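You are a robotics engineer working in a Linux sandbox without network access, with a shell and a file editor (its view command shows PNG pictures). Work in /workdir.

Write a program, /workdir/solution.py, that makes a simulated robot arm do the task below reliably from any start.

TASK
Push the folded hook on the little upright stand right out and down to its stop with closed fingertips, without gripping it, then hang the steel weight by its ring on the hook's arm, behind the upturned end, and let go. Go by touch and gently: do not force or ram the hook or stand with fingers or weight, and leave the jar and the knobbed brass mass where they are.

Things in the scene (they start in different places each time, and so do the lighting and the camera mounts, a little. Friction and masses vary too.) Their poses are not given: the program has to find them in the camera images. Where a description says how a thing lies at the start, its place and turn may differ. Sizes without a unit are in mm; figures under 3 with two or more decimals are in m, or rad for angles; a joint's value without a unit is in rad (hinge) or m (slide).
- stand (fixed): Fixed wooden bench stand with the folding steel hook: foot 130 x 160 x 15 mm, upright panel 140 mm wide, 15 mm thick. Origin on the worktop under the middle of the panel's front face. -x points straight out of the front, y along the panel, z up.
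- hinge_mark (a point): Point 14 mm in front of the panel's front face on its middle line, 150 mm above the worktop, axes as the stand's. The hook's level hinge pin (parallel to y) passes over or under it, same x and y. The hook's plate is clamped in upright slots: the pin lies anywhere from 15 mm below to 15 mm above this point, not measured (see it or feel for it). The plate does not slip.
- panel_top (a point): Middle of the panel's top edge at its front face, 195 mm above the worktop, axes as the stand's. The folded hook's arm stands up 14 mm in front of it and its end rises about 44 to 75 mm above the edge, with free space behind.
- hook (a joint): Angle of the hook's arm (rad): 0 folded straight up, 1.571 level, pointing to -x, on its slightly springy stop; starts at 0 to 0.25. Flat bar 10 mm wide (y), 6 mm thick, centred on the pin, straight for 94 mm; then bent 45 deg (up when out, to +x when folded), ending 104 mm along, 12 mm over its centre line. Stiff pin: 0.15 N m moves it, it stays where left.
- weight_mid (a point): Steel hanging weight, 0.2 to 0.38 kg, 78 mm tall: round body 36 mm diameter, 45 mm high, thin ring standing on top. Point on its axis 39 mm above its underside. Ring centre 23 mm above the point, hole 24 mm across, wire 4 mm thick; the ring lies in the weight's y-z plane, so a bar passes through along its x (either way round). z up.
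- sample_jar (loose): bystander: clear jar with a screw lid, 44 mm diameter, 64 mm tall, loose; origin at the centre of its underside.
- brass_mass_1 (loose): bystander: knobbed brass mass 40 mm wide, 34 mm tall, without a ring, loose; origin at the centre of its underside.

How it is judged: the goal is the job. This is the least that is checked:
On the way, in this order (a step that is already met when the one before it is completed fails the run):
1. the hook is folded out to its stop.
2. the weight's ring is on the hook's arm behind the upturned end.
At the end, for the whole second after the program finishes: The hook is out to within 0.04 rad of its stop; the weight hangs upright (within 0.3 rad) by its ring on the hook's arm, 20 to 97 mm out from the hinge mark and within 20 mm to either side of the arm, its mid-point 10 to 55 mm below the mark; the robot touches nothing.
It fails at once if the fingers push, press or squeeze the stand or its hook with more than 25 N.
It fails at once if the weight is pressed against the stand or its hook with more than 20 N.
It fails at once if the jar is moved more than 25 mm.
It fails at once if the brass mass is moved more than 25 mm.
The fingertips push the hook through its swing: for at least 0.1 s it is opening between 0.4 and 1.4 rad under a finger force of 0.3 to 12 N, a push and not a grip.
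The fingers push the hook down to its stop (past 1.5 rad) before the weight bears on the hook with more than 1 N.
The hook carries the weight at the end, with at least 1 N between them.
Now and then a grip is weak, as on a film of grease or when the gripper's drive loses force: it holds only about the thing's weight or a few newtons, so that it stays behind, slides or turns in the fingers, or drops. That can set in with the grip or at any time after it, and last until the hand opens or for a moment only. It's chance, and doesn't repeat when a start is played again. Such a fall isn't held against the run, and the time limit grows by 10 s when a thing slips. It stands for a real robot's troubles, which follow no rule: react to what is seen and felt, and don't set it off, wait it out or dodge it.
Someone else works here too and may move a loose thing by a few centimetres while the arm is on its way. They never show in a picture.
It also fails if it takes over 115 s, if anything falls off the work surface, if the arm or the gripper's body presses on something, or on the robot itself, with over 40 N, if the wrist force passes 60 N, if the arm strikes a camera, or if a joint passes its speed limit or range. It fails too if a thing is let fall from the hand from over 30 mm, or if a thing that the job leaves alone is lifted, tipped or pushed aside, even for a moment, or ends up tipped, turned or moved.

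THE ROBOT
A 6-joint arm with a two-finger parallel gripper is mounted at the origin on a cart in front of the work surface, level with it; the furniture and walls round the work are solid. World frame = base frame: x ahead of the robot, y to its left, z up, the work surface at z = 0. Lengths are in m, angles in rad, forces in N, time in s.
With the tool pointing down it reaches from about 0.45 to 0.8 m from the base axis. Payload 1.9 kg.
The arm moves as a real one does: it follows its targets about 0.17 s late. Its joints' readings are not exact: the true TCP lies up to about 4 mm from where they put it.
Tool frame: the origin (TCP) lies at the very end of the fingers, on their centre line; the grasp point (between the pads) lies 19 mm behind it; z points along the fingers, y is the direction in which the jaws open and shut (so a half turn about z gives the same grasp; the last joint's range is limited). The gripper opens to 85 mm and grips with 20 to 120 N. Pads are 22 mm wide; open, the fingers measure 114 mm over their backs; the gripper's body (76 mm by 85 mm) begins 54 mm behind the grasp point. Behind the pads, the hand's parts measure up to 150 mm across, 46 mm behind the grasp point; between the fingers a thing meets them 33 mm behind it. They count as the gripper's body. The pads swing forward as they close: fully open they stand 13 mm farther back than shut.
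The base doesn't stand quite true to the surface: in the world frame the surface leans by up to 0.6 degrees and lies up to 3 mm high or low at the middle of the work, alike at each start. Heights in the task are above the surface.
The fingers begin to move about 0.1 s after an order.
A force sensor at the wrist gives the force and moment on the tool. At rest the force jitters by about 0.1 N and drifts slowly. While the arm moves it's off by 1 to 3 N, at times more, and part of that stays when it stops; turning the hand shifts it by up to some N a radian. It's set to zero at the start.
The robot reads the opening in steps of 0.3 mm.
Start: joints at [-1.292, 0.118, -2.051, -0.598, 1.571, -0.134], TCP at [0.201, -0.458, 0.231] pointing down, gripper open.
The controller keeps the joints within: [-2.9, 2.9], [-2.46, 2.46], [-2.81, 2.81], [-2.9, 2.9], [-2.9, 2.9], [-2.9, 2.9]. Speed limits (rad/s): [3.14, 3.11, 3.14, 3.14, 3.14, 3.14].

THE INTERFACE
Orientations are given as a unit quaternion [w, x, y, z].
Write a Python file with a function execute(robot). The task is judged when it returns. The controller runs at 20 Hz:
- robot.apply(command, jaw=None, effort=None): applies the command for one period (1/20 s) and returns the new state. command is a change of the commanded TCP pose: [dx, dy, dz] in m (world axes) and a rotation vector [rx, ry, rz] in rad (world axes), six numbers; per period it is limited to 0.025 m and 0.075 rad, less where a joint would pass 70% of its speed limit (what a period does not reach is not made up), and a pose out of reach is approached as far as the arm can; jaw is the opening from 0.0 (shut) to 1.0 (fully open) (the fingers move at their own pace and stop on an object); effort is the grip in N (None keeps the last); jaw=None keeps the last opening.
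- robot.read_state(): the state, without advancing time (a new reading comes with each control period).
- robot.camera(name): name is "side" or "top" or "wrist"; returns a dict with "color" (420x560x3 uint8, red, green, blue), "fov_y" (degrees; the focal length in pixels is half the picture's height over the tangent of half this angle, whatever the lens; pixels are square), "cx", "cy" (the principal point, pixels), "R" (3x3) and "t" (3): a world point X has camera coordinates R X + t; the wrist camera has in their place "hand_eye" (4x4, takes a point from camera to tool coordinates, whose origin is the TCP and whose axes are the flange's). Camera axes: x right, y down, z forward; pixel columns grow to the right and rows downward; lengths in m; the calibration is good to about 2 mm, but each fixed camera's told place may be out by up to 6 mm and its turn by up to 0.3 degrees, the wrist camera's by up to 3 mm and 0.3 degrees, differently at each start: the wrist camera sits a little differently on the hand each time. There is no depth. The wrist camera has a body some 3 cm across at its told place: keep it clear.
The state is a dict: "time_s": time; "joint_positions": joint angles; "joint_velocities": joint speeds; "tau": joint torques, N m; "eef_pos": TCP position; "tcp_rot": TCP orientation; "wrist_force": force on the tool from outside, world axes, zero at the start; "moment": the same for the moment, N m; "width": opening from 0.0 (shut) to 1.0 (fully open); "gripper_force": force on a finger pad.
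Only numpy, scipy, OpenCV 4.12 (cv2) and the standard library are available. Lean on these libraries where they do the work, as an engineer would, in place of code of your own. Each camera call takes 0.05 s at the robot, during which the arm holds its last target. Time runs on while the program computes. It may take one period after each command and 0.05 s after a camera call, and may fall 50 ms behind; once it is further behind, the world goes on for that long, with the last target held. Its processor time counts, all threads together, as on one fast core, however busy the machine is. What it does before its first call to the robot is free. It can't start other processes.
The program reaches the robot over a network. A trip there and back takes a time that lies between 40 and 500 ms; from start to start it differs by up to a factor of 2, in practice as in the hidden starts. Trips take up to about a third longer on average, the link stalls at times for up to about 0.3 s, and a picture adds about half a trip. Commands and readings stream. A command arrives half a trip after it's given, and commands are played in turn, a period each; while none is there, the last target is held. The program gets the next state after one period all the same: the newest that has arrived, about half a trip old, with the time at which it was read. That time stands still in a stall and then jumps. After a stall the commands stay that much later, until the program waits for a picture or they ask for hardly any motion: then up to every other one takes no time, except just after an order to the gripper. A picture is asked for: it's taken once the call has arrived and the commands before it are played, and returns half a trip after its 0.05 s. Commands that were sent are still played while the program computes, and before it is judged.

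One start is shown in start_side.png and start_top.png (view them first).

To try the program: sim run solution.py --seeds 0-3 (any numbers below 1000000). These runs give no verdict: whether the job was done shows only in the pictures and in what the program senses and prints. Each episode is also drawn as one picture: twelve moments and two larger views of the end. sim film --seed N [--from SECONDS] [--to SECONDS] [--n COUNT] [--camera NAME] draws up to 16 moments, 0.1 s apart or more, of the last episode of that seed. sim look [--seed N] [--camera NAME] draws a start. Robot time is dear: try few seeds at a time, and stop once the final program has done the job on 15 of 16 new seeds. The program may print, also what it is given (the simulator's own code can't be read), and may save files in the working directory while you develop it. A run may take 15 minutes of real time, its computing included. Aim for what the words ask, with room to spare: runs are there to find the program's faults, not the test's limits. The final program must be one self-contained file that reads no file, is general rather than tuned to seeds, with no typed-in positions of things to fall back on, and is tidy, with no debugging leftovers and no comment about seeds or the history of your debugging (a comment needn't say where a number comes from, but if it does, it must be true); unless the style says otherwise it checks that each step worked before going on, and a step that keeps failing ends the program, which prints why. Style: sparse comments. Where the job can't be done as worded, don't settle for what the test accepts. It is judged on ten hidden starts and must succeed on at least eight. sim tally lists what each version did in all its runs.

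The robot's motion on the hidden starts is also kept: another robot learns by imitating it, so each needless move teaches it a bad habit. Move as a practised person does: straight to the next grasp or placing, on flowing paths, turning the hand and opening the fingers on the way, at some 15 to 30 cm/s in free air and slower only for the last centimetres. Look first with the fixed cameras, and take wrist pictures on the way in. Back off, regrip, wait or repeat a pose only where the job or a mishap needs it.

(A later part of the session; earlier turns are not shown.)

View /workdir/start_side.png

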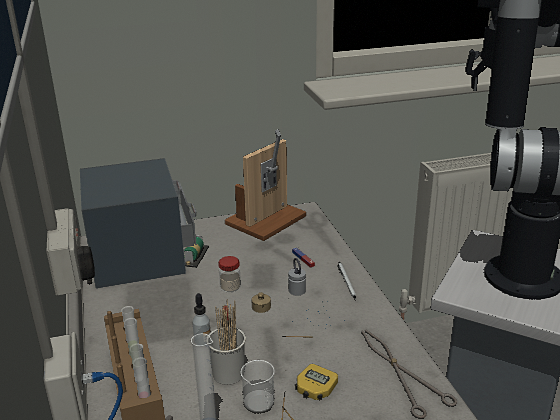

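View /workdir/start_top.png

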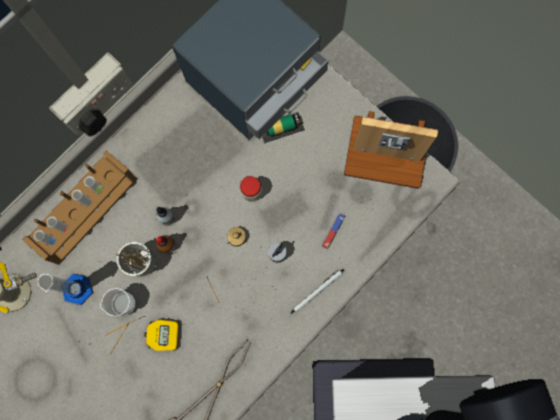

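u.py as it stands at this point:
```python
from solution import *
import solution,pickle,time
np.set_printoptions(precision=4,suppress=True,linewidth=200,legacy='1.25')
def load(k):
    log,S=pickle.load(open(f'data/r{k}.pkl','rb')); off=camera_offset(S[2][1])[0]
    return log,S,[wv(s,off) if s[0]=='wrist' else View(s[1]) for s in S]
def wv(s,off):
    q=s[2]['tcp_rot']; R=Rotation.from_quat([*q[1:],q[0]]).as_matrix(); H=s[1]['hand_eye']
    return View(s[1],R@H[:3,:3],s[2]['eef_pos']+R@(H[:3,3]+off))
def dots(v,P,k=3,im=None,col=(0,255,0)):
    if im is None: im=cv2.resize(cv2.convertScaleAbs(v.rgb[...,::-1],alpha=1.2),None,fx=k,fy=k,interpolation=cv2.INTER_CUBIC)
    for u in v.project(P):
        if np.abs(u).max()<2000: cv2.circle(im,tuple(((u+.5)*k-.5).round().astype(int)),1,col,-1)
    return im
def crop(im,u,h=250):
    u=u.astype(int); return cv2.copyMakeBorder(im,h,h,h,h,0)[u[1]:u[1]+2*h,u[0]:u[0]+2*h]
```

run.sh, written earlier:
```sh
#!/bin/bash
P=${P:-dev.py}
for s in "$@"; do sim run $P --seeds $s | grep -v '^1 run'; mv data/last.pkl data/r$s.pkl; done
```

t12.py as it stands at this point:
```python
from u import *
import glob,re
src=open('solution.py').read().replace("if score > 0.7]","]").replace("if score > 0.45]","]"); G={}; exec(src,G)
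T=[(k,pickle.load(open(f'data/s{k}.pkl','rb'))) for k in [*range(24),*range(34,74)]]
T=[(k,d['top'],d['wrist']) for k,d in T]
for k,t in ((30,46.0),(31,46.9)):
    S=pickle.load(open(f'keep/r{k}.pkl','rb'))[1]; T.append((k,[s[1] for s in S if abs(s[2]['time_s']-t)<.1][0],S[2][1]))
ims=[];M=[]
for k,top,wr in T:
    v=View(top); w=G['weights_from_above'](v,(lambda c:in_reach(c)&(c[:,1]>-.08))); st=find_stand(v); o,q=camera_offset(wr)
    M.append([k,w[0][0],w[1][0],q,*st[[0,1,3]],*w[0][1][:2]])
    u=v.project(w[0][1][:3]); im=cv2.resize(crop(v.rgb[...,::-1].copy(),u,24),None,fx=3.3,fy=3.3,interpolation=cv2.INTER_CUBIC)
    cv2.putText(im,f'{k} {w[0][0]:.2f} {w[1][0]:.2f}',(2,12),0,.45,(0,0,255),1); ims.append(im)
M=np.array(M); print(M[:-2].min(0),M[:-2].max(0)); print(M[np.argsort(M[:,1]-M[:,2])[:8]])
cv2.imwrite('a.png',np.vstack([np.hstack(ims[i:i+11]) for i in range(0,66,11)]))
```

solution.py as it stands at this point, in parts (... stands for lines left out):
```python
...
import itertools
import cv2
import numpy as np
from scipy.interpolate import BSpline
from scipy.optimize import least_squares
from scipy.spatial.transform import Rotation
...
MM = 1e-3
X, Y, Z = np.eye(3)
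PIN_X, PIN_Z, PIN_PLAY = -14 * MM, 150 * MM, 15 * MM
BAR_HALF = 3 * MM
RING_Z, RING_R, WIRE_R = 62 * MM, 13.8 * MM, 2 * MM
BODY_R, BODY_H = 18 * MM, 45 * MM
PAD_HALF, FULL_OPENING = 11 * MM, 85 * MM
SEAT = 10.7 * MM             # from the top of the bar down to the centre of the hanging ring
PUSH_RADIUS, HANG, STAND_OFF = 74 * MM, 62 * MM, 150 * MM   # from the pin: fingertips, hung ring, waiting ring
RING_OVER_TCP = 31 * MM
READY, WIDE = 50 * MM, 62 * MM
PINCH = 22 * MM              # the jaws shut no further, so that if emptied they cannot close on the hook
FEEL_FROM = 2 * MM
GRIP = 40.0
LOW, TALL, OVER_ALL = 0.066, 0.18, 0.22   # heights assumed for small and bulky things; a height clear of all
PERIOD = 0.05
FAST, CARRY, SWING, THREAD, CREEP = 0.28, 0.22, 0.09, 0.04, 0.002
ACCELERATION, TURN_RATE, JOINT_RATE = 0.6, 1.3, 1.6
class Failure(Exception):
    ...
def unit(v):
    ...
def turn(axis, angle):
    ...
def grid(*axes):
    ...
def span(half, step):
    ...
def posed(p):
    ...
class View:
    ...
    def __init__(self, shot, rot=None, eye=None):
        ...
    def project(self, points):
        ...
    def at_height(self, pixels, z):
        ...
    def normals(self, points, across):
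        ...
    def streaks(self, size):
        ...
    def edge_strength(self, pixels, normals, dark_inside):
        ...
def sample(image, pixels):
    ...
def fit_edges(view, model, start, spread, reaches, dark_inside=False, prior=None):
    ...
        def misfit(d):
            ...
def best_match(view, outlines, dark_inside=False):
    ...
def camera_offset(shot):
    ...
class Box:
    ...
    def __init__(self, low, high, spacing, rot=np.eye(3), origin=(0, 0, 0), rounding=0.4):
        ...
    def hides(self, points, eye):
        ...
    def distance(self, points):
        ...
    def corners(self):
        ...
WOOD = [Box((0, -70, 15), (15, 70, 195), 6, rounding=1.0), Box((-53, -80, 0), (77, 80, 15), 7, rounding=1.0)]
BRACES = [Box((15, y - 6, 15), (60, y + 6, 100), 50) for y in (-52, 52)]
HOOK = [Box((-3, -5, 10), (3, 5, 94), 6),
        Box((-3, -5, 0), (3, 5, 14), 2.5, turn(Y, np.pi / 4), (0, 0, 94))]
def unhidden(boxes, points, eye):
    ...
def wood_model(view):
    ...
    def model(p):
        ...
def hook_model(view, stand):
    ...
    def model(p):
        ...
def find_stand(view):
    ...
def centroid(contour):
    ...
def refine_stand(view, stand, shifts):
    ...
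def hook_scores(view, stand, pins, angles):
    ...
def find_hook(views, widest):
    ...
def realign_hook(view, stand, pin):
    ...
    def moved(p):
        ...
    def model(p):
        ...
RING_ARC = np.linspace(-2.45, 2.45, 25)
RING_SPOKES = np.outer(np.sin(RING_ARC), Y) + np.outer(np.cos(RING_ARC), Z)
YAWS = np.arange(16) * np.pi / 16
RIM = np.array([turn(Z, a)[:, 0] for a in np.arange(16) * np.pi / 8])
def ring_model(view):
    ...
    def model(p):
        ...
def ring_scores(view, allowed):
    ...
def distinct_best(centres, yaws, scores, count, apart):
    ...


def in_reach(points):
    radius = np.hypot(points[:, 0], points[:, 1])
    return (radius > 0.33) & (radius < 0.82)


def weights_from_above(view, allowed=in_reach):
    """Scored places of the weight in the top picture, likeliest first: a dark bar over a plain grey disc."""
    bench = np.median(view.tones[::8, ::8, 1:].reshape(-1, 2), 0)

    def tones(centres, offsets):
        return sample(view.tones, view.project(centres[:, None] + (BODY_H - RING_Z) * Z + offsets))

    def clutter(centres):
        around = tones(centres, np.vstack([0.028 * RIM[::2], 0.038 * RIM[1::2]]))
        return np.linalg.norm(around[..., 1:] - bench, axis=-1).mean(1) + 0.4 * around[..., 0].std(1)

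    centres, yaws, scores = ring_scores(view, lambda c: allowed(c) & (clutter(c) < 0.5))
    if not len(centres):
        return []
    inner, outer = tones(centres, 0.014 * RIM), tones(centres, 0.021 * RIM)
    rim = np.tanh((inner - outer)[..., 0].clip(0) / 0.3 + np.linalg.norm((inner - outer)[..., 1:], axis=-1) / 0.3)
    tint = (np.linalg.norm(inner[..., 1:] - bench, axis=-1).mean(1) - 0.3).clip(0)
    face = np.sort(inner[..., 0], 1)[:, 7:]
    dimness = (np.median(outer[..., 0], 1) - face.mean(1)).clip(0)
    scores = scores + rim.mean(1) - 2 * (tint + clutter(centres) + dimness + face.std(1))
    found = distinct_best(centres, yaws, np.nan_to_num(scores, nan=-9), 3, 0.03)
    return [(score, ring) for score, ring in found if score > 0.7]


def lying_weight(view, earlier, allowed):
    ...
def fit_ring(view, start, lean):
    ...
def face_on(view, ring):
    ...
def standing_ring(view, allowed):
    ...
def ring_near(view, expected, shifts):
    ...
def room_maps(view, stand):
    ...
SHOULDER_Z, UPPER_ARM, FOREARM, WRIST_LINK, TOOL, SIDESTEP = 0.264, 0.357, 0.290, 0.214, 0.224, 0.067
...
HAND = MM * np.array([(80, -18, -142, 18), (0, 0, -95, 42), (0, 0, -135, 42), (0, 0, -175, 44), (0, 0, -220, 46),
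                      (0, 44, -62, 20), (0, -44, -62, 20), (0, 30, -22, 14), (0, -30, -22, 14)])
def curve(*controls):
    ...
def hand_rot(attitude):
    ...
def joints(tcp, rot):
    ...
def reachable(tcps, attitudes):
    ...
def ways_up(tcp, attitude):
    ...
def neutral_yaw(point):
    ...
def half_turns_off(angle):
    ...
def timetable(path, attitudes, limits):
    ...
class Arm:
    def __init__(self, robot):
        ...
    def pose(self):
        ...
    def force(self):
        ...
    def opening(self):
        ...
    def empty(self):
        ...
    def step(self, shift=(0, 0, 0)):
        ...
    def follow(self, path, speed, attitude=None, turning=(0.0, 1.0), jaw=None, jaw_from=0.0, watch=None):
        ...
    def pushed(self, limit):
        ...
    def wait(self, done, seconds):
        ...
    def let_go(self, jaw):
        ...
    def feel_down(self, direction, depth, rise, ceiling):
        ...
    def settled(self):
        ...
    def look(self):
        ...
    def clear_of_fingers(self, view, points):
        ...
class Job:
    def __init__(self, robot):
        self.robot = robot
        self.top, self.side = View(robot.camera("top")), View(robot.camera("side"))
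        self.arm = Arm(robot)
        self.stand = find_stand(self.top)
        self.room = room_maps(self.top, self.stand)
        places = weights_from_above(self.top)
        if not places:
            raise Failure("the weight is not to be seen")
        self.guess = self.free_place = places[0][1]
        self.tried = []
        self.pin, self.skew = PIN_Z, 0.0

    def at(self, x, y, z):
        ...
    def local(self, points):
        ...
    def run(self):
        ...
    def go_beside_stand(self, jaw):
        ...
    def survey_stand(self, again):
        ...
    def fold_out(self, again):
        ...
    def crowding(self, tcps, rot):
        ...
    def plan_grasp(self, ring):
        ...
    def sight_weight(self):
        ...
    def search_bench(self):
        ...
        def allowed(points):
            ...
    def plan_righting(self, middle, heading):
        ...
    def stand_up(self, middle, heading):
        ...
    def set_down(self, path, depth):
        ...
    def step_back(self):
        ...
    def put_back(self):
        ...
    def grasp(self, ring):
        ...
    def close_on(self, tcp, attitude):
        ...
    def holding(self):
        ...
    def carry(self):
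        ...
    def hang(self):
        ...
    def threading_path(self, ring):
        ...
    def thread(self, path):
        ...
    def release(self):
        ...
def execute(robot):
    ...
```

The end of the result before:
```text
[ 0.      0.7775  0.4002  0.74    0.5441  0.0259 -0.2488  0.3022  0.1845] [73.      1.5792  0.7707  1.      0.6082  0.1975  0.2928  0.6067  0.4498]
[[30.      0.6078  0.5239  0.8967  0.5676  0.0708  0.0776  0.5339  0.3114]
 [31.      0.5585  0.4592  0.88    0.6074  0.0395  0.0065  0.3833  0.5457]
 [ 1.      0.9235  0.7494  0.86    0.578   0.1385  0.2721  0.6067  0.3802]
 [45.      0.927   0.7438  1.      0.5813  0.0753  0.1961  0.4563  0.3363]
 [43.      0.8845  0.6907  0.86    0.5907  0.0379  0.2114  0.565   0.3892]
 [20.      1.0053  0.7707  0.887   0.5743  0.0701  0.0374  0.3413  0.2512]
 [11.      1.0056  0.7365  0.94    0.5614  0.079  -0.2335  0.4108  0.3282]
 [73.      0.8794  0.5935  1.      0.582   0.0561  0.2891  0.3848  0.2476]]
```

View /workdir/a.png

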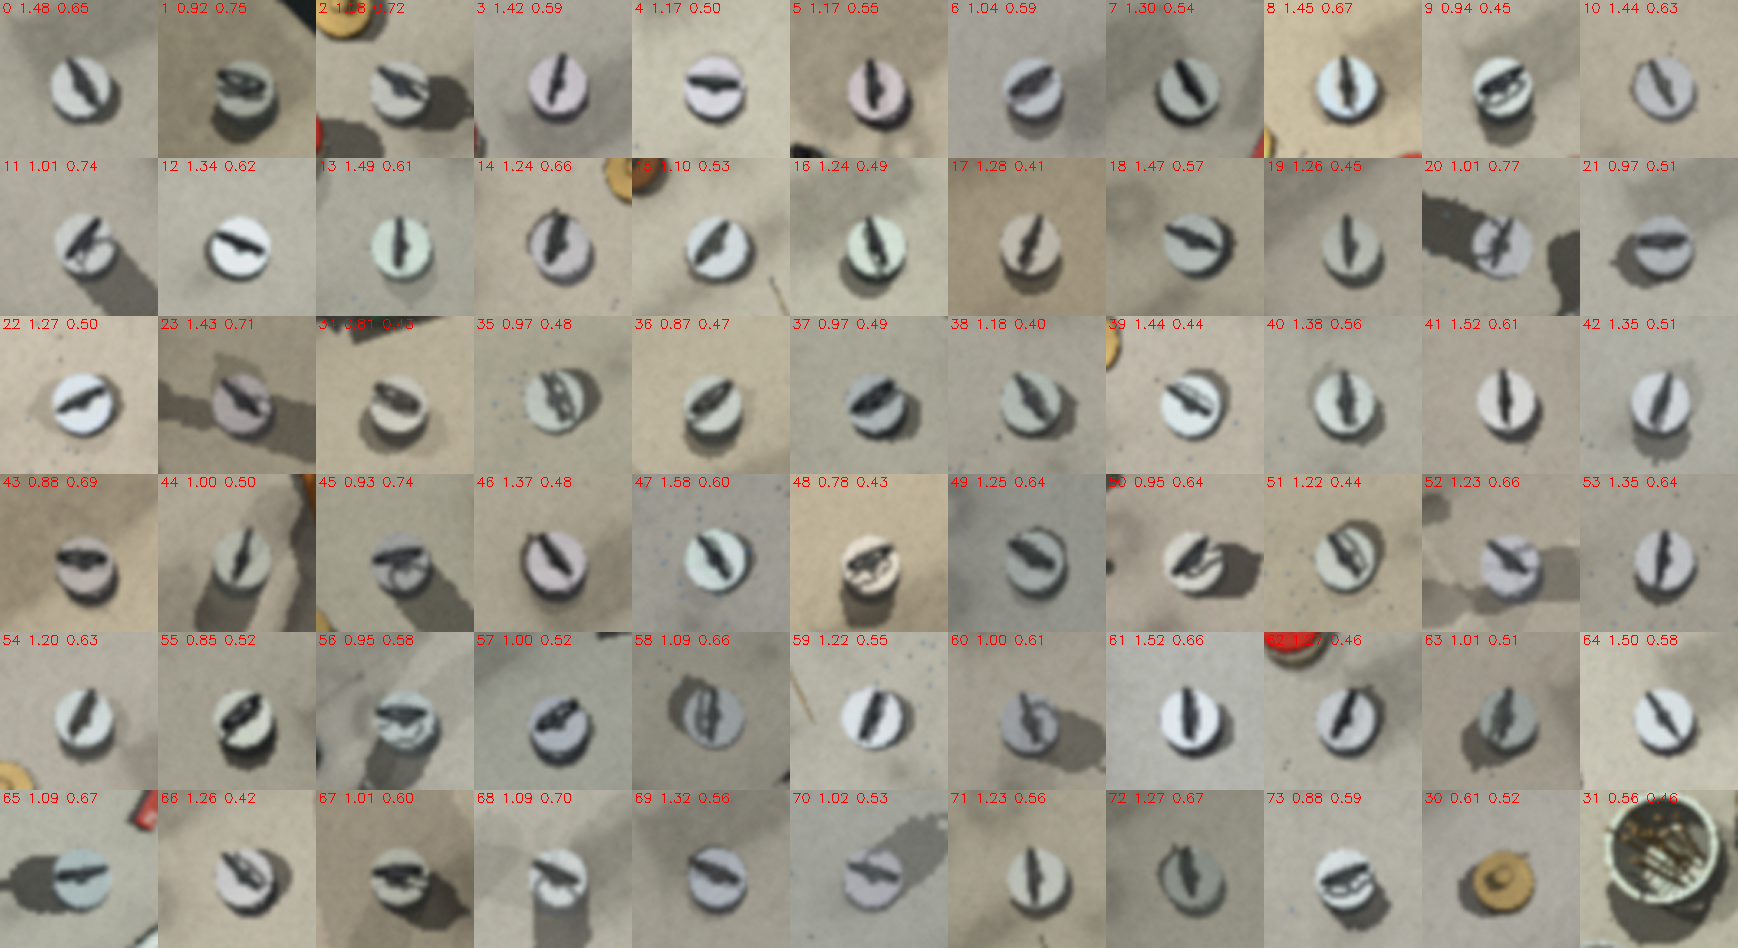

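```bash
cd /workdir; cat > t13.py <<'E'
from u import *
from scipy.optimize import minimize
src=open('solution.py').read().replace("    scores = scores + rim.mean(1) - 2","    return centres,np.c_[scores,rim.mean(1),np.sort(rim,1)[:,:8].mean(1),tint,clutter(centres),dimness,face.std(1),np.sort(inner[...,0],1)[:,10:].std(1),np.tanh(np.abs(inner-outer)[...,0]/.3).mean(1)]\n    scores = scores + rim.mean(1) - 2"); G={}; exec(src,G)
T=[(k,pickle.load(open(f'data/s{k}.pkl','rb'))['top'],None) for k in [*range(24),*range(34,74)]]
for k,t,p in ((30,46.0,(.377,.09)),(31,46.9,(.476,-.04))):
    S=pickle.load(open(f'keep/r{k}.pkl','rb'))[1]; T.append((k,[s[1] for s in S if abs(s[2]['time_s']-t)<.1][0],p))
F=[];St=[]
for k,top,p in T:
    v=View(top); al=lambda c:in_reach(c)&(c[:,1]>-.08)
    if p is None: p=weights_from_above(v,al)[0][1][:2]; St.append(np.r_[k,find_stand(v)[[0,1,3]]])
    c,f=G['weights_from_above'](v,al); f=np.nan_to_num(f,nan=0); d=np.linalg.norm(c[:,:2]-p,axis=1); F.append((f[d<.008],f[d>.03]))
St=np.array(St); print(St[np.argsort(St[:,2])[[0,1,-3,-2,-1]]])
def ev(w):
    a=np.array([[(p@w).max() if len(p) else -9,(n@w).max()] for p,n in F]); return a
for w in ([1,1,0,-2,-2,-2,-2,0,0],[1,1,0,-4,-2,-2,0,-2,0],[1,1,.5,-4,-2,-2,0,-2,0],[1,1,1,-4,-2,-2,0,-1,0],[1,1,1,-6,-2,-2,0,-2,0],[1,1,1,-6,-1,-2,0,-2,0],[1,1,1,-6,-3,-2,0,-2,0],[1,2,0,-6,-2,-2,0,-2,0],[.5,1,1,-6,-2,-2,0,-2,0],[1,1,1,-6,-2,-1,0,-4,0]):
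    a=ev(np.array(w)); print(w,'min true %.2f max false %.2f'%(a[:-2,0].min(),a[:-2,1].max()),np.sort(a[:-2,0]-a[:-2,1])[:4].round(2),a[-2:].round(2).tolist())
k=int(St[St[:,2].argmax(),0]); v=View(pickle.load(open(f'data/s{k}.pkl','rb'))['top']); P,_,seen=wood_model(v)(find_stand(v)); cv2.imwrite('a.png',dots(v,P[seen()],2))
E
OMP_NUM_THREADS=1 python3 t13.py
```

View /workdir/a.png

```text
[[56.      0.5957  0.0259  0.1429]
 [72.      0.6047  0.0302 -0.1886]
 [ 1.      0.578   0.1385  0.2721]
 [37.      0.5695  0.1605  0.1341]
 [50.      0.5521  0.1975  0.2793]]
[1, 1, 0, -2, -2, -2, -2, 0, 0] min true 0.78 max false 0.77 [0.17 0.18 0.19 0.23] [[0.09, 0.61], [0.22, 0.56]]
[1, 1, 0, -4, -2, -2, 0, -2, 0] min true 0.81 max false 0.81 [0.17 0.19 0.2  0.22] [[0.1, 0.51], [0.22, 0.65]]
[1, 1, 0.5, -4, -2, -2, 0, -2, 0] min true 0.96 max false 0.96 [0.31 0.31 0.35 0.38] [[0.11, 0.79], [0.35, 0.83]]
[1, 1, 1, -4, -2, -2, 0, -1, 0] min true 1.14 max false 1.33 [0.14 0.25 0.28 0.29] [[0.14, 1.23], [0.67, 1.06]]
[1, 1, 1, -6, -2, -2, 0, -2, 0] min true 1.11 max false 1.22 [0.33 0.34 0.41 0.41] [[0.12, 0.97], [0.49, 1.01]]
[1, 1, 1, -6, -1, -2, 0, -2, 0] min true 1.25 max false 1.43 [0.27 0.27 0.32 0.36] [[0.23, 1.02], [0.67, 1.2]]
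[1, 1, 1, -6, -3, -2, 0, -2, 0] min true 0.98 max false 1.12 [0.35 0.39 0.4  0.41] [[0.0, 0.92], [0.31, 0.81]]
[1, 2, 0, -6, -2, -2, 0, -2, 0] min true 1.40 max false 1.43 [0.31 0.36 0.36 0.38] [[0.23, 1.08], [0.74, 1.31]]
[0.5, 1, 1, -6, -2, -2, 0, -2, 0] min true 0.85 max false 1.10 [0.12 0.17 0.17 0.2 ] [[-0.01, 0.87], [0.29, 0.78]]
[1, 1, 1, -6, -2, -1, 0, -4, 0] min true 1.07 max false 1.11 [0.36 0.41 0.44 0.45] [[0.07, 0.97], [0.33, 0.9]]
```

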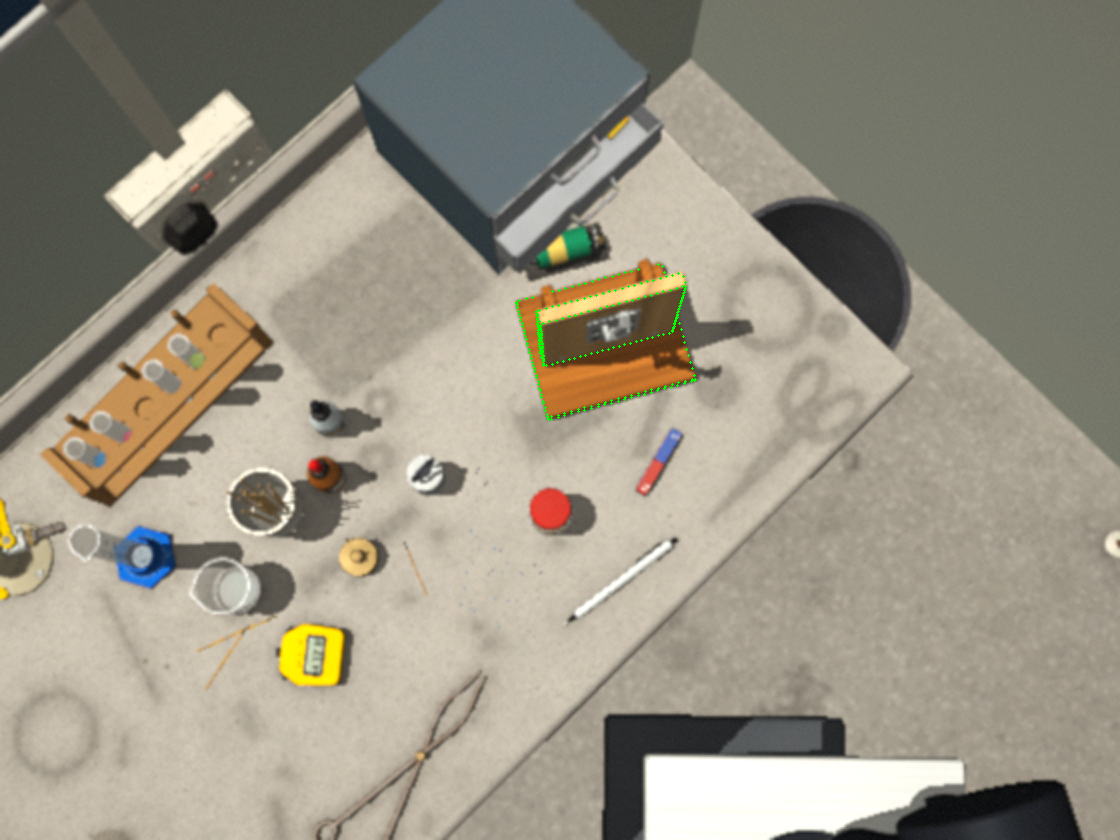

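```bash
cd /workdir && cat -n solution.py | sed -n 1,430p
```

```bash
cd /workdir && cat -n solution.py | sed -n 430,900p
```

```bash
cd /workdir && ls . keep data | head -150; cat t13.py t11.py u.py run.sh dev.py; sim tally | tail -40
```

```text
     1	"""Fold out the stand's hook with closed fingertips, then hang the steel weight on it."""
     2	import itertools
     3	
     4	import cv2
     5	import numpy as np
     6	from scipy.interpolate import BSpline
     7	from scipy.optimize import least_squares
     8	from scipy.spatial.transform import Rotation
     9	
    10	cv2.setNumThreads(1)
    11	
    12	MM = 1e-3
    13	X, Y, Z = np.eye(3)
    14	
    15	PIN_X, PIN_Z, PIN_PLAY = -14 * MM, 150 * MM, 15 * MM
    16	BAR_HALF = 3 * MM
    17	RING_Z, RING_R, WIRE_R = 62 * MM, 13.8 * MM, 2 * MM
    18	BODY_R, BODY_H = 18 * MM, 45 * MM
    19	PAD_HALF, FULL_OPENING = 11 * MM, 85 * MM
    20	SEAT = 10.7 * MM             # from the top of the bar down to the centre of the hanging ring
    21	
    22	PUSH_RADIUS, HANG, STAND_OFF = 74 * MM, 62 * MM, 150 * MM   # from the pin: fingertips, hung ring, waiting ring
    23	RING_OVER_TCP = 31 * MM
    24	READY, WIDE = 50 * MM, 62 * MM
    25	PINCH = 22 * MM              # the jaws shut no further, so that if emptied they cannot close on the hook
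    26	FEEL_FROM = 2 * MM
    27	GRIP = 40.0
    28	LOW, TALL, OVER_ALL = 0.066, 0.18, 0.22   # heights assumed for small and bulky things; a height clear of all
    29	
    30	PERIOD = 0.05
    31	FAST, CARRY, SWING, THREAD, CREEP = 0.28, 0.22, 0.09, 0.04, 0.002
    32	ACCELERATION, TURN_RATE, JOINT_RATE = 0.6, 1.3, 1.6
    33	
    34	
    35	class Failure(Exception):
    36	    """A step did not work."""
    37	
    38	
    39	def unit(v):
    40	    return v / (np.linalg.norm(v, axis=-1, keepdims=True) + 1e-12)
    41	
    42	
    43	def turn(axis, angle):
    44	    return cv2.Rodrigues(np.asarray(axis, float) * angle)[0]
    45	
    46	
    47	def grid(*axes):
    48	    return np.stack(np.meshgrid(*axes, indexing="ij"), -1).reshape(-1, len(axes))
    49	
    50	
    51	def span(half, step):
    52	    return np.arange(-half, half + step / 2, step)
    53	
    54	
    55	def posed(p):
    56	    """Position and rotation for the parameters x, y, z, yaw and two tilts."""
    57	    return p[:3], turn(Z, p[3]) @ turn([p[4], p[5], 0], 1.0)
    58	
    59	
    60	# ---------------------------------------------------------------- pictures
    61	
    62	class View:
    63	    """A picture with its camera's place (eye) and turn (camera to world)."""
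    64	
    65	    def __init__(self, shot, rot=None, eye=None):
    66	        self.rgb = shot["color"]
    67	        self.focal = self.rgb.shape[0] / 2 / np.tan(np.radians(shot["fov_y"]) / 2)
    68	        self.centre = np.array([shot["cx"], shot["cy"]])
    69	        self.rot = np.asarray(shot["R"]).T if rot is None else rot
    70	        self.eye = -self.rot @ shot["t"] if eye is None else eye
    71	        log = cv2.LUT(self.rgb, np.log(np.arange(256, dtype=np.float32) + 14))
    72	        mix = np.float32([[1 / 3, 1 / 3, 1 / 3], [1.6, -1.6, 0], [0, 1.2, -1.2]])
    73	        self.tones = cv2.GaussianBlur(cv2.transform(log, mix), (0, 0), 0.7)
    74	        self.grey = self.tones[..., 0].copy()
    75	
    76	    def project(self, points):
    77	        q = (points - self.eye) @ self.rot
    78	        return q[..., :2] / q[..., 2:] * self.focal + self.centre
    79	
    80	    def at_height(self, pixels, z):
    81	        flat = (pixels - self.centre) / self.focal
    82	        rays = np.concatenate([flat, np.ones_like(flat[..., :1])], -1) @ self.rot.T
    83	        return self.eye + rays * (z - self.eye[2]) / rays[..., 2:]
    84	
    85	    def normals(self, points, across):
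    86	        pixels = self.project(points)
    87	        return pixels, unit(self.project(points + MM * across) - pixels)
    88	
    89	    def streaks(self, size):
    90	        """How much darker each pixel is than its surroundings, for things under size pixels wide."""
    91	        return cv2.morphologyEx(self.grey, cv2.MORPH_BLACKHAT, np.ones((size, size), np.uint8))
    92	
    93	    def edge_strength(self, pixels, normals, dark_inside):
    94	        if dark_inside:
    95	            step = sample(self.grey, pixels + normals) - sample(self.grey, pixels - normals)
    96	            return np.nan_to_num(step).clip(0)
    97	        step = sample(self.tones, pixels + normals) - sample(self.tones, pixels - normals)
    98	        return np.nan_to_num(np.linalg.norm(step, axis=-1))
    99	
   100	
   101	def sample(image, pixels):
   102	    count = pixels.size // 2
   103	    rows = np.zeros((count // 256 + 1, 256, 2), np.float32)
   104	    rows.reshape(-1, 2)[:count] = pixels.reshape(-1, 2)
   105	    values = cv2.remap(image, rows, None, cv2.INTER_LINEAR, borderValue=(np.nan,) * 3)
   106	    return values.reshape(-1, *image.shape[2:])[:count].reshape(pixels.shape[:-1] + image.shape[2:])
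   107	
   108	
   109	def fit_edges(view, model, start, spread, reaches, dark_inside=False, prior=None):
   110	    """Pull a model's outline on to the picture's edges.
   111	
   112	    model(p) gives points, directions across their edges, and a function telling which are seen.
   113	    Returns the parameters and the share of the outline that lies on an edge.
   114	    """
   115	    p, spread = np.array(start, float), np.asarray(spread)
   116	    prior = p.copy() if prior is None else prior
   117	    for reach in reaches:
   118	        points, across, seen = model(p)
   119	        pixels, normals = view.normals(points, across)
   120	        keep = seen() & (pixels > 3).all(1) & (pixels < np.array(view.grey.shape[::-1]) - 4).all(1)
   121	        if keep.sum() < 8:
   122	            return p, 0.0
   123	        pixels, normals = pixels[keep], normals[keep]
   124	        slopes = np.stack([((view.project(model(p + d)[0][keep]) - pixels) * normals).sum(1) * 100
   125	                           for d in np.diag(spread) / 100], 1)
   126	        steps = np.arange(-reach, reach + 0.1, 0.25)
   127	        strength = view.edge_strength(pixels[:, None] + steps[:, None] * normals[:, None],
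   128	                                      normals[:, None], dark_inside)
   129	        peaks = np.zeros_like(strength)
   130	        inner = strength[:, 1:-1]
   131	        peaks[:, 1:-1] = inner * (inner >= strength[:, :-2]) * (inner >= strength[:, 2:])
   132	        best = (np.sqrt(peaks) * np.exp(-(steps / reach) ** 2)).argmax(1)
   133	        trust = np.clip((peaks[np.arange(len(best)), best] - 0.03) / 0.1, 0, 1)
   134	        offsets, scale, drift = steps[best], max(0.5, reach / 5), (p - prior) / spread
   135	
   136	        def misfit(d):
   137	            r = (slopes @ d - offsets) / scale
   138	            return np.r_[0.7 * trust * np.sign(r) * np.sqrt(np.log1p(r * r)), d + drift]
   139	
   140	        d = least_squares(misfit, np.zeros(len(p)), method="lm", xtol=1e-3, ftol=1e-4).x
   141	        p = p + d * spread
   142	    return p, float(np.mean((np.abs(slopes @ d - offsets) < 1.2) * trust))
   143	
   144	
   145	def best_match(view, outlines, dark_inside=False):
   146	    """How strongly each of several outlines (points, across) lies on edges."""
   147	    pixels, normals = view.normals(*outlines)
   148	    return np.tanh(view.edge_strength(pixels, normals, dark_inside) / 0.25).mean(-1)
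   149	
   150	
   151	def camera_offset(shot):
   152	    """How far the wrist camera sits from its told place, judged by the fully open pads."""
   153	    hand_eye = np.asarray(shot["hand_eye"])
   154	    view = View(shot, hand_eye[:3, :3], hand_eye[:3, 3])
   155	    points, across = [], []
   156	    for side in (-1, 1):
   157	        inner, tip = side * 42.9, -13
   158	        points += [(x, inner, tip) for x in np.linspace(-6, 6, 9)]
   159	        points += [(8, inner + side * y, tip) for y in np.linspace(1, 5.5, 7)]
   160	        points += [(-11, inner, tip - z) for z in np.linspace(6, 22, 9)]
   161	        across += [-side * Y] * 9 + [X] * 7 + [-side * Y] * 9
   162	    points, across = np.array(points) * MM, np.array(across)
   163	    shifts = grid(*[span(0.0048, 0.0008)] * 3)
   164	    start = shifts[best_match(view, (points - shifts[:, None], across), True).argmax()]
   165	    return fit_edges(view, lambda p: (points - p, across, lambda: np.ones(len(points), bool)),
   166	                     start, [0.003] * 3, (3, 2), True, np.zeros(3))
   167	
   168	
   169	# ---------------------------------------------------------------- the stand
   170	
   171	class Box:
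   172	    """A cuboid between two corners given in mm, with points along its edges."""
   173	
   174	    def __init__(self, low, high, spacing, rot=np.eye(3), origin=(0, 0, 0), rounding=0.4):
   175	        self.half = (np.array(high) - low) / 2 * MM
   176	        self.centre = (origin + rot @ (np.array(high) + low) / 2) * MM
   177	        self.rot = rot
   178	        points, along = [], []
   179	        for axis, signs in itertools.product(range(3), itertools.product((-1, 1), repeat=2)):
   180	            count = max(2, int(2 * self.half[axis] / (spacing * MM)))
   181	            for t in (np.arange(count) + 0.5) / count * 2 - 1:
   182	                points.append(np.insert(np.array(signs, float), axis, t) * (self.half - rounding * MM))
   183	                along.append(np.eye(3)[axis])
   184	        self.points = np.array(points) @ rot.T + self.centre
   185	        self.along = np.array(along) @ rot.T
   186	        self.core = self.half - (rounding + 0.05) * MM
   187	
   188	    def hides(self, points, eye):
   189	        a, b = (points - self.centre) @ self.rot, (eye - points) @ self.rot + 1e-12
   190	        low, high = (-self.core - a) / b, (self.core - a) / b
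   191	        return np.minimum(low, high).max(1).clip(0) < np.maximum(low, high).min(1)
   192	
   193	    def distance(self, points):
   194	        return np.linalg.norm((np.abs((points - self.centre) @ self.rot) - self.half).clip(0), axis=-1)
   195	
   196	    def corners(self):
   197	        return np.array(list(itertools.product((-1, 1), repeat=3))) * self.half @ self.rot.T + self.centre
   198	
   199	
   200	WOOD = [Box((0, -70, 15), (15, 70, 195), 6, rounding=1.0), Box((-53, -80, 0), (77, 80, 15), 7, rounding=1.0)]
   201	BRACES = [Box((15, y - 6, 15), (60, y + 6, 100), 50) for y in (-52, 52)]
   202	HOOK = [Box((-3, -5, 10), (3, 5, 94), 6),
   203	        Box((-3, -5, 0), (3, 5, 14), 2.5, turn(Y, np.pi / 4), (0, 0, 94))]
   204	
   205	
   206	def unhidden(boxes, points, eye):
   207	    return ~np.any([box.hides(points, eye) for box in boxes], 0)
   208	
   209	
   210	def wood_model(view):
   211	    points = np.vstack([box.points for box in WOOD])
   212	    along = np.vstack([box.along for box in WOOD])
   213	
   214	    def model(p):
   215	        origin, rot = posed(p)
   216	        eye = (view.eye - origin) @ rot
   217	        return (points @ rot.T + origin, unit(np.cross(along, points - eye)) @ rot.T,
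   218	                lambda: unhidden(WOOD + BRACES, points, eye))
   219	    return model
   220	
   221	
   222	def hook_model(view, stand):
   223	    """The hook's outline for the parameters pin height and angle."""
   224	    points = np.vstack([box.points for box in HOOK])
   225	    along = np.vstack([box.along for box in HOOK])
   226	    origin, rot = posed(stand)
   227	    eye = (view.eye - origin) @ rot
   228	
   229	    def model(p):
   230	        swing, pin = turn(Y, -p[1]), np.array([PIN_X, 0, p[0]])
   231	        placed = points @ swing.T + pin
   232	        return (placed @ rot.T + origin, unit(np.cross(along @ swing.T, placed - eye)) @ rot.T,
   233	                lambda: unhidden(HOOK, points, (eye - pin) @ swing) & unhidden(WOOD, placed, eye))
   234	    return model
   235	
   236	
   237	def find_stand(view):
   238	    """Match the stand's silhouette to the wood-coloured patches of the top picture."""
   239	    rgb = view.rgb.astype(np.float32)
   240	    coarse = rgb[::8, ::8].reshape(-1, 3) + 1
   241	    r, g, b = cv2.split(rgb / np.median(coarse / coarse.mean(1, keepdims=True), 0))
   242	    wood = ((r - b > 0.3 * (r + 12)) & (g > 1.1 * b) & (r > 0.9 * g)).astype(np.uint8)
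   243	    wood = cv2.morphologyEx(wood, cv2.MORPH_CLOSE, np.ones((5, 5), np.uint8))
   244	    best = (0.0, None)
   245	    for contour in cv2.findContours(wood, cv2.RETR_EXTERNAL, cv2.CHAIN_APPROX_SIMPLE)[0]:
   246	        if cv2.contourArea(contour) < 2000:
   247	            continue
   248	        patch = cv2.convexHull(contour).astype(np.float32)
   249	        middle = view.at_height(centroid(contour), 0.05)
   250	        for yaw in np.arctan2(middle[1], middle[0]) + np.arange(-1.0, 1.0, 0.04):
   251	            corners = np.vstack([box.corners() for box in WOOD]) @ turn(Z, yaw).T
   252	            origin = middle * [1, 1, 0]
   253	            outline = cv2.convexHull(view.project(corners + origin).astype(np.float32))
   254	            origin = origin + middle - view.at_height(centroid(outline), 0.05)
   255	            outline = cv2.convexHull(view.project(corners + origin).astype(np.float32))
   256	            shared = cv2.intersectConvexConvex(patch, outline)[0]
   257	            overlap = shared / (cv2.contourArea(patch) + cv2.contourArea(outline) - shared)
   258	            if overlap > best[0]:
   259	                best = (overlap, np.r_[origin, yaw, 0, 0])
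   260	    if best[0] < 0.7:
   261	        raise Failure("the stand is not to be seen")
   262	    return fit_edges(view, wood_model(view), best[1], [0.02, 0.02, 0.002, 0.2, 0.003, 0.003], (5, 3, 2))[0]
   263	
   264	
   265	def centroid(contour):
   266	    m = cv2.moments(contour)
   267	    return np.array([m["m10"], m["m01"]]) / m["m00"]
   268	
   269	
   270	def refine_stand(view, stand, shifts):
   271	    """Fit the stand in another picture, trying the given shifts first."""
   272	    model = wood_model(view)
   273	    points, across, seen = model(stand)
   274	    keep = seen()
   275	    scores = best_match(view, (points[keep][::2] + shifts[:, None], across[keep][::2]))
   276	    start = stand + np.r_[shifts[scores.argmax()], 0, 0, 0]
   277	    return fit_edges(view, model, start, [0.01, 0.01, 0.005, 0.05, 0.006, 0.006], (5, 3, 2, 2), prior=stand)
   278	
   279	
   280	def hook_scores(view, stand, pins, angles):
   281	    model, scores = hook_model(view, stand), []
   282	    rise = (pins - PIN_Z)[:, None, None] * posed(stand)[1][:, 2]
   283	    for angle in angles:
   284	        points, across, seen = model([PIN_Z, angle])
   285	        keep = seen()
   286	        scores.append(best_match(view, (points[keep] + rise, across[keep])))
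   287	    return np.array(scores)
   288	
   289	
   290	def find_hook(views, widest):
   291	    """Pin height over the stand's origin, from (view, stand pose) pairs; the first is the close one."""
   292	    pins, angles = PIN_Z + span(PIN_PLAY + 0.002, 0.0005), np.arange(-0.02, widest, 0.01)
   293	    scores = [hook_scores(view, stand, pins, angles) for view, stand in views]
   294	    total = scores[0] + sum(cv2.dilate(s, np.ones((5, 3), np.uint8)) for s in scores[1:])
   295	    i, j = np.unravel_index(total.argmax(), total.shape)
   296	    fits = [fit_edges(view, hook_model(view, stand), [pins[j], angles[i]], [0.003, 0.03], (2, 2))
   297	            for view, stand in views]
   298	    if max(quality for _, quality in fits) < 0.35:
   299	        raise Failure("the folded hook is not to be seen")
   300	    return np.average([p[0] for p, _ in fits], weights=[quality ** 2 + 1e-3 for _, quality in fits])
   301	
   302	
   303	def realign_hook(view, stand, pin):
   304	    """The stand's pose, shifted so that the folded-out hook lies where the picture shows it."""
   305	    rot = posed(stand)[1]
   306	
   307	    def moved(p):
   308	        return stand + np.r_[rot @ [p[0], p[1], 0], 0, 0, 0]
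   309	
   310	    def model(p):
   311	        return hook_model(view, moved(p))([pin, np.pi / 2])
   312	
   313	    points, across, seen = model([0, 0])
   314	    shifts, keep = grid(span(0.006, 0.001), span(0.008, 0.0005), [0]), seen() & (view.project(points)[:, 1] > 4)
   315	    start = shifts[best_match(view, (points[keep] + (shifts @ rot.T)[:, None], across[keep])).argmax(), :2]
   316	    p, quality = fit_edges(view, model, start, [0.002, 0.004], (3, 2), prior=np.zeros(2))
   317	    return moved(p) if quality > 0.2 else stand
   318	
   319	
   320	# ---------------------------------------------------------------- the weight
   321	
   322	RING_ARC = np.linspace(-2.45, 2.45, 25)
   323	RING_SPOKES = np.outer(np.sin(RING_ARC), Y) + np.outer(np.cos(RING_ARC), Z)
   324	YAWS = np.arange(16) * np.pi / 16
   325	RIM = np.array([turn(Z, a)[:, 0] for a in np.arange(16) * np.pi / 8])
   326	
   327	
   328	def ring_model(view):
   329	    """Both edges of the ring's wire, less the part over the neck."""
   330	    def model(p):
   331	        centre, rot = posed(p)
   332	        wire = centre + RING_R * RING_SPOKES @ rot.T
   333	        across = unit(np.cross(np.cross(X, RING_SPOKES) @ rot.T, wire - view.eye))
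   334	        across = np.vstack([across, -across])
   335	        return np.vstack([wire, wire]) + WIRE_R * across, across, lambda: np.ones(len(across), bool)
   336	    return model
   337	
   338	
   339	def ring_scores(view, allowed):
   340	    """Centres of standing rings whose top is on a dark streak, with each one's best yaw and its score."""
   341	    wire = 2 * WIRE_R * view.focal / (view.eye[2] - RING_Z)
   342	    size, stride = 2 * int(1.7 * wire) + 3, max(1, round(wire / 3.5))
   343	    rows, cols = np.nonzero(view.streaks(size)[::stride, ::stride] > 0.12)
   344	    centres = view.at_height(np.c_[cols, rows] * float(stride), RING_Z + RING_R) - RING_R * Z
   345	    centres = centres[allowed(centres)][:20000]
   346	    if not len(centres):
   347	        return centres, np.zeros(0), np.zeros(0)
   348	    # Pixels are complex numbers here, so that 1j turns a tangent into a normal.
   349	    middles, scores = view.project(centres)[:, None], []
   350	    basis = ((view.project(centres[:, None] + RING_R * np.eye(3)) - middles) @ [1, 1j]).astype(np.complex64)
   351	    middles = (middles @ [1, 1j]).astype(np.complex64)
   352	    for yaw in YAWS:
   353	        spokes = (RING_SPOKES[::2] @ turn(Z, yaw).T).astype(np.float32)
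   354	        on = basis @ spokes.T
   355	        normal = 1j * (basis @ np.cross(turn(Z, yaw)[:, 0], spokes).T.astype(np.float32))
   356	        normal *= np.float32(0.7 * wire + 1) * np.sign((normal * on.conj()).real) / (np.abs(normal) + 1e-6)
   357	        inner, line, outer = (sample(view.grey, (middles + on + k * normal)[..., None].view(np.float32))
   358	                              for k in (-1, 0, 1))
   359	        contrast = 0.7 * np.tanh((outer - line) / 0.3) + 0.3 * np.tanh((inner - line) / 0.3)
   360	        scores.append(np.nan_to_num(contrast.mean(1) - 0.3 * contrast.std(1) - 0.5 * line.std(1), nan=-1))
   361	    return centres, YAWS[np.argmax(scores, 0)], np.max(scores, 0)
   362	
   363	
   364	def distinct_best(centres, yaws, scores, count, apart):
   365	    found, scores = [], scores.copy()
   366	    while len(found) < count and np.isfinite(scores).any():
   367	        i = scores.argmax()
   368	        found.append((scores[i], np.r_[centres[i], yaws[i], 0, 0]))
   369	        scores[np.linalg.norm(centres - centres[i], axis=1) < apart] = -np.inf
   370	    return found
   371	
   372	
   373	def in_reach(points):
   374	    radius = np.hypot(points[:, 0], points[:, 1])
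   375	    return (radius > 0.33) & (radius < 0.82)
   376	
   377	
   378	def weights_from_above(view, allowed=in_reach):
   379	    """Scored places of the weight in the top picture, likeliest first: a dark bar over a plain grey disc."""
   380	    bench = np.median(view.tones[::8, ::8, 1:].reshape(-1, 2), 0)
   381	
   382	    def tones(centres, offsets):
   383	        return sample(view.tones, view.project(centres[:, None] + (BODY_H - RING_Z) * Z + offsets))
   384	
   385	    def clutter(centres):
   386	        around = tones(centres, np.vstack([0.028 * RIM[::2], 0.038 * RIM[1::2]]))
   387	        return np.linalg.norm(around[..., 1:] - bench, axis=-1).mean(1) + 0.4 * around[..., 0].std(1)
   388	
   389	    centres, yaws, scores = ring_scores(view, lambda c: allowed(c) & (clutter(c) < 0.5))
   390	    if not len(centres):
   391	        return []
   392	    inner, outer = tones(centres, 0.014 * RIM), tones(centres, 0.021 * RIM)
   393	    rim = np.tanh((inner - outer)[..., 0].clip(0) / 0.3 + np.linalg.norm((inner - outer)[..., 1:], axis=-1) / 0.3)
   394	    tint = (np.linalg.norm(inner[..., 1:] - bench, axis=-1).mean(1) - 0.3).clip(0)
   395	    face = np.sort(inner[..., 0], 1)[:, 7:]
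   396	    dimness = (np.median(outer[..., 0], 1) - face.mean(1)).clip(0)
   397	    scores = scores + rim.mean(1) - 2 * (tint + clutter(centres) + dimness + face.std(1))
   398	    found = distinct_best(centres, yaws, np.nan_to_num(scores, nan=-9), 3, 0.03)
   399	    return [(score, ring) for score, ring in found if score > 0.7]
   400	
   401	
   402	def lying_weight(view, earlier, allowed):
   403	    """The middle of the toppled weight's body and the heading of its ring (a new dark streak), or None."""
   404	    dark = np.tanh((view.streaks(7) - cv2.dilate(earlier.streaks(7), None)).clip(0) / 0.3)
   405	    rows, cols = np.nonzero(dark > 0.25)
   406	    tips = view.at_height(np.c_[cols, rows].astype(float), BODY_R)
   407	    tips = tips[allowed(tips)][:6000]
   408	    if not len(tips):
   409	        return None
   410	    around = np.median(sample(view.tones, view.project(tips[:, None] + 0.04 * RIM)), 1)
   411	    best = (-np.inf, None, None)
   412	    for heading in np.arange(48) * np.pi / 24:
   413	        rot = turn(Z, heading)
   414	        axis = rot[:, 0]
   415	        middles = (tips - (RING_Z + RING_R - BODY_H / 2) * axis)[:, None]
   416	        sight = unit(view.eye - middles)
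   417	        side = unit(np.cross(sight, axis))
   418	        flanks = [best_match(view, (middles + np.outer(span(0.018, 0.009), axis) + k * BODY_R * side, k * side))
   419	                  for k in (-1, 1)]
   420	        ends = [best_match(view, (middles + k * BODY_H / 2 * axis + np.c_[[-0.013, -0.009, 0.009, 0.013]] * side, axis))
   421	                for k in (-1, 1)]
   422	        spokes = [RING_SPOKES[::3] @ (rot @ turn(Y, np.pi / 2) @ turn(Z, roll)).T for roll in YAWS[::2]]
   423	        ring = np.max([sample(dark, view.project(tips[:, None] + RING_R * (spoke - axis))).mean(1)
   424	                       for spoke in spokes], 0)
   425	        body = sample(view.tones, view.project(middles + np.outer(span(0.016, 0.004), axis)))
   426	        tint = (np.linalg.norm(body[..., 1:] - around[:, None, 1:], axis=-1).mean(1) - 0.3).clip(0)
   427	        doubt = 2 * body[..., 0].std(1) + 3 * tint + 2 * (around[:, 0] - 0.2 - body[..., 0].mean(1)).clip(0)
   428	        scores = np.nan_to_num(ring + np.minimum(*flanks) + np.mean(ends, 0) / 2 - doubt, nan=-9)
   429	        best = max(best, (scores.max(), middles[scores.argmax(), 0], heading), key=lambda item: item[0])
   430	    return best[1:] if best[0] > 1.1 else None
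```

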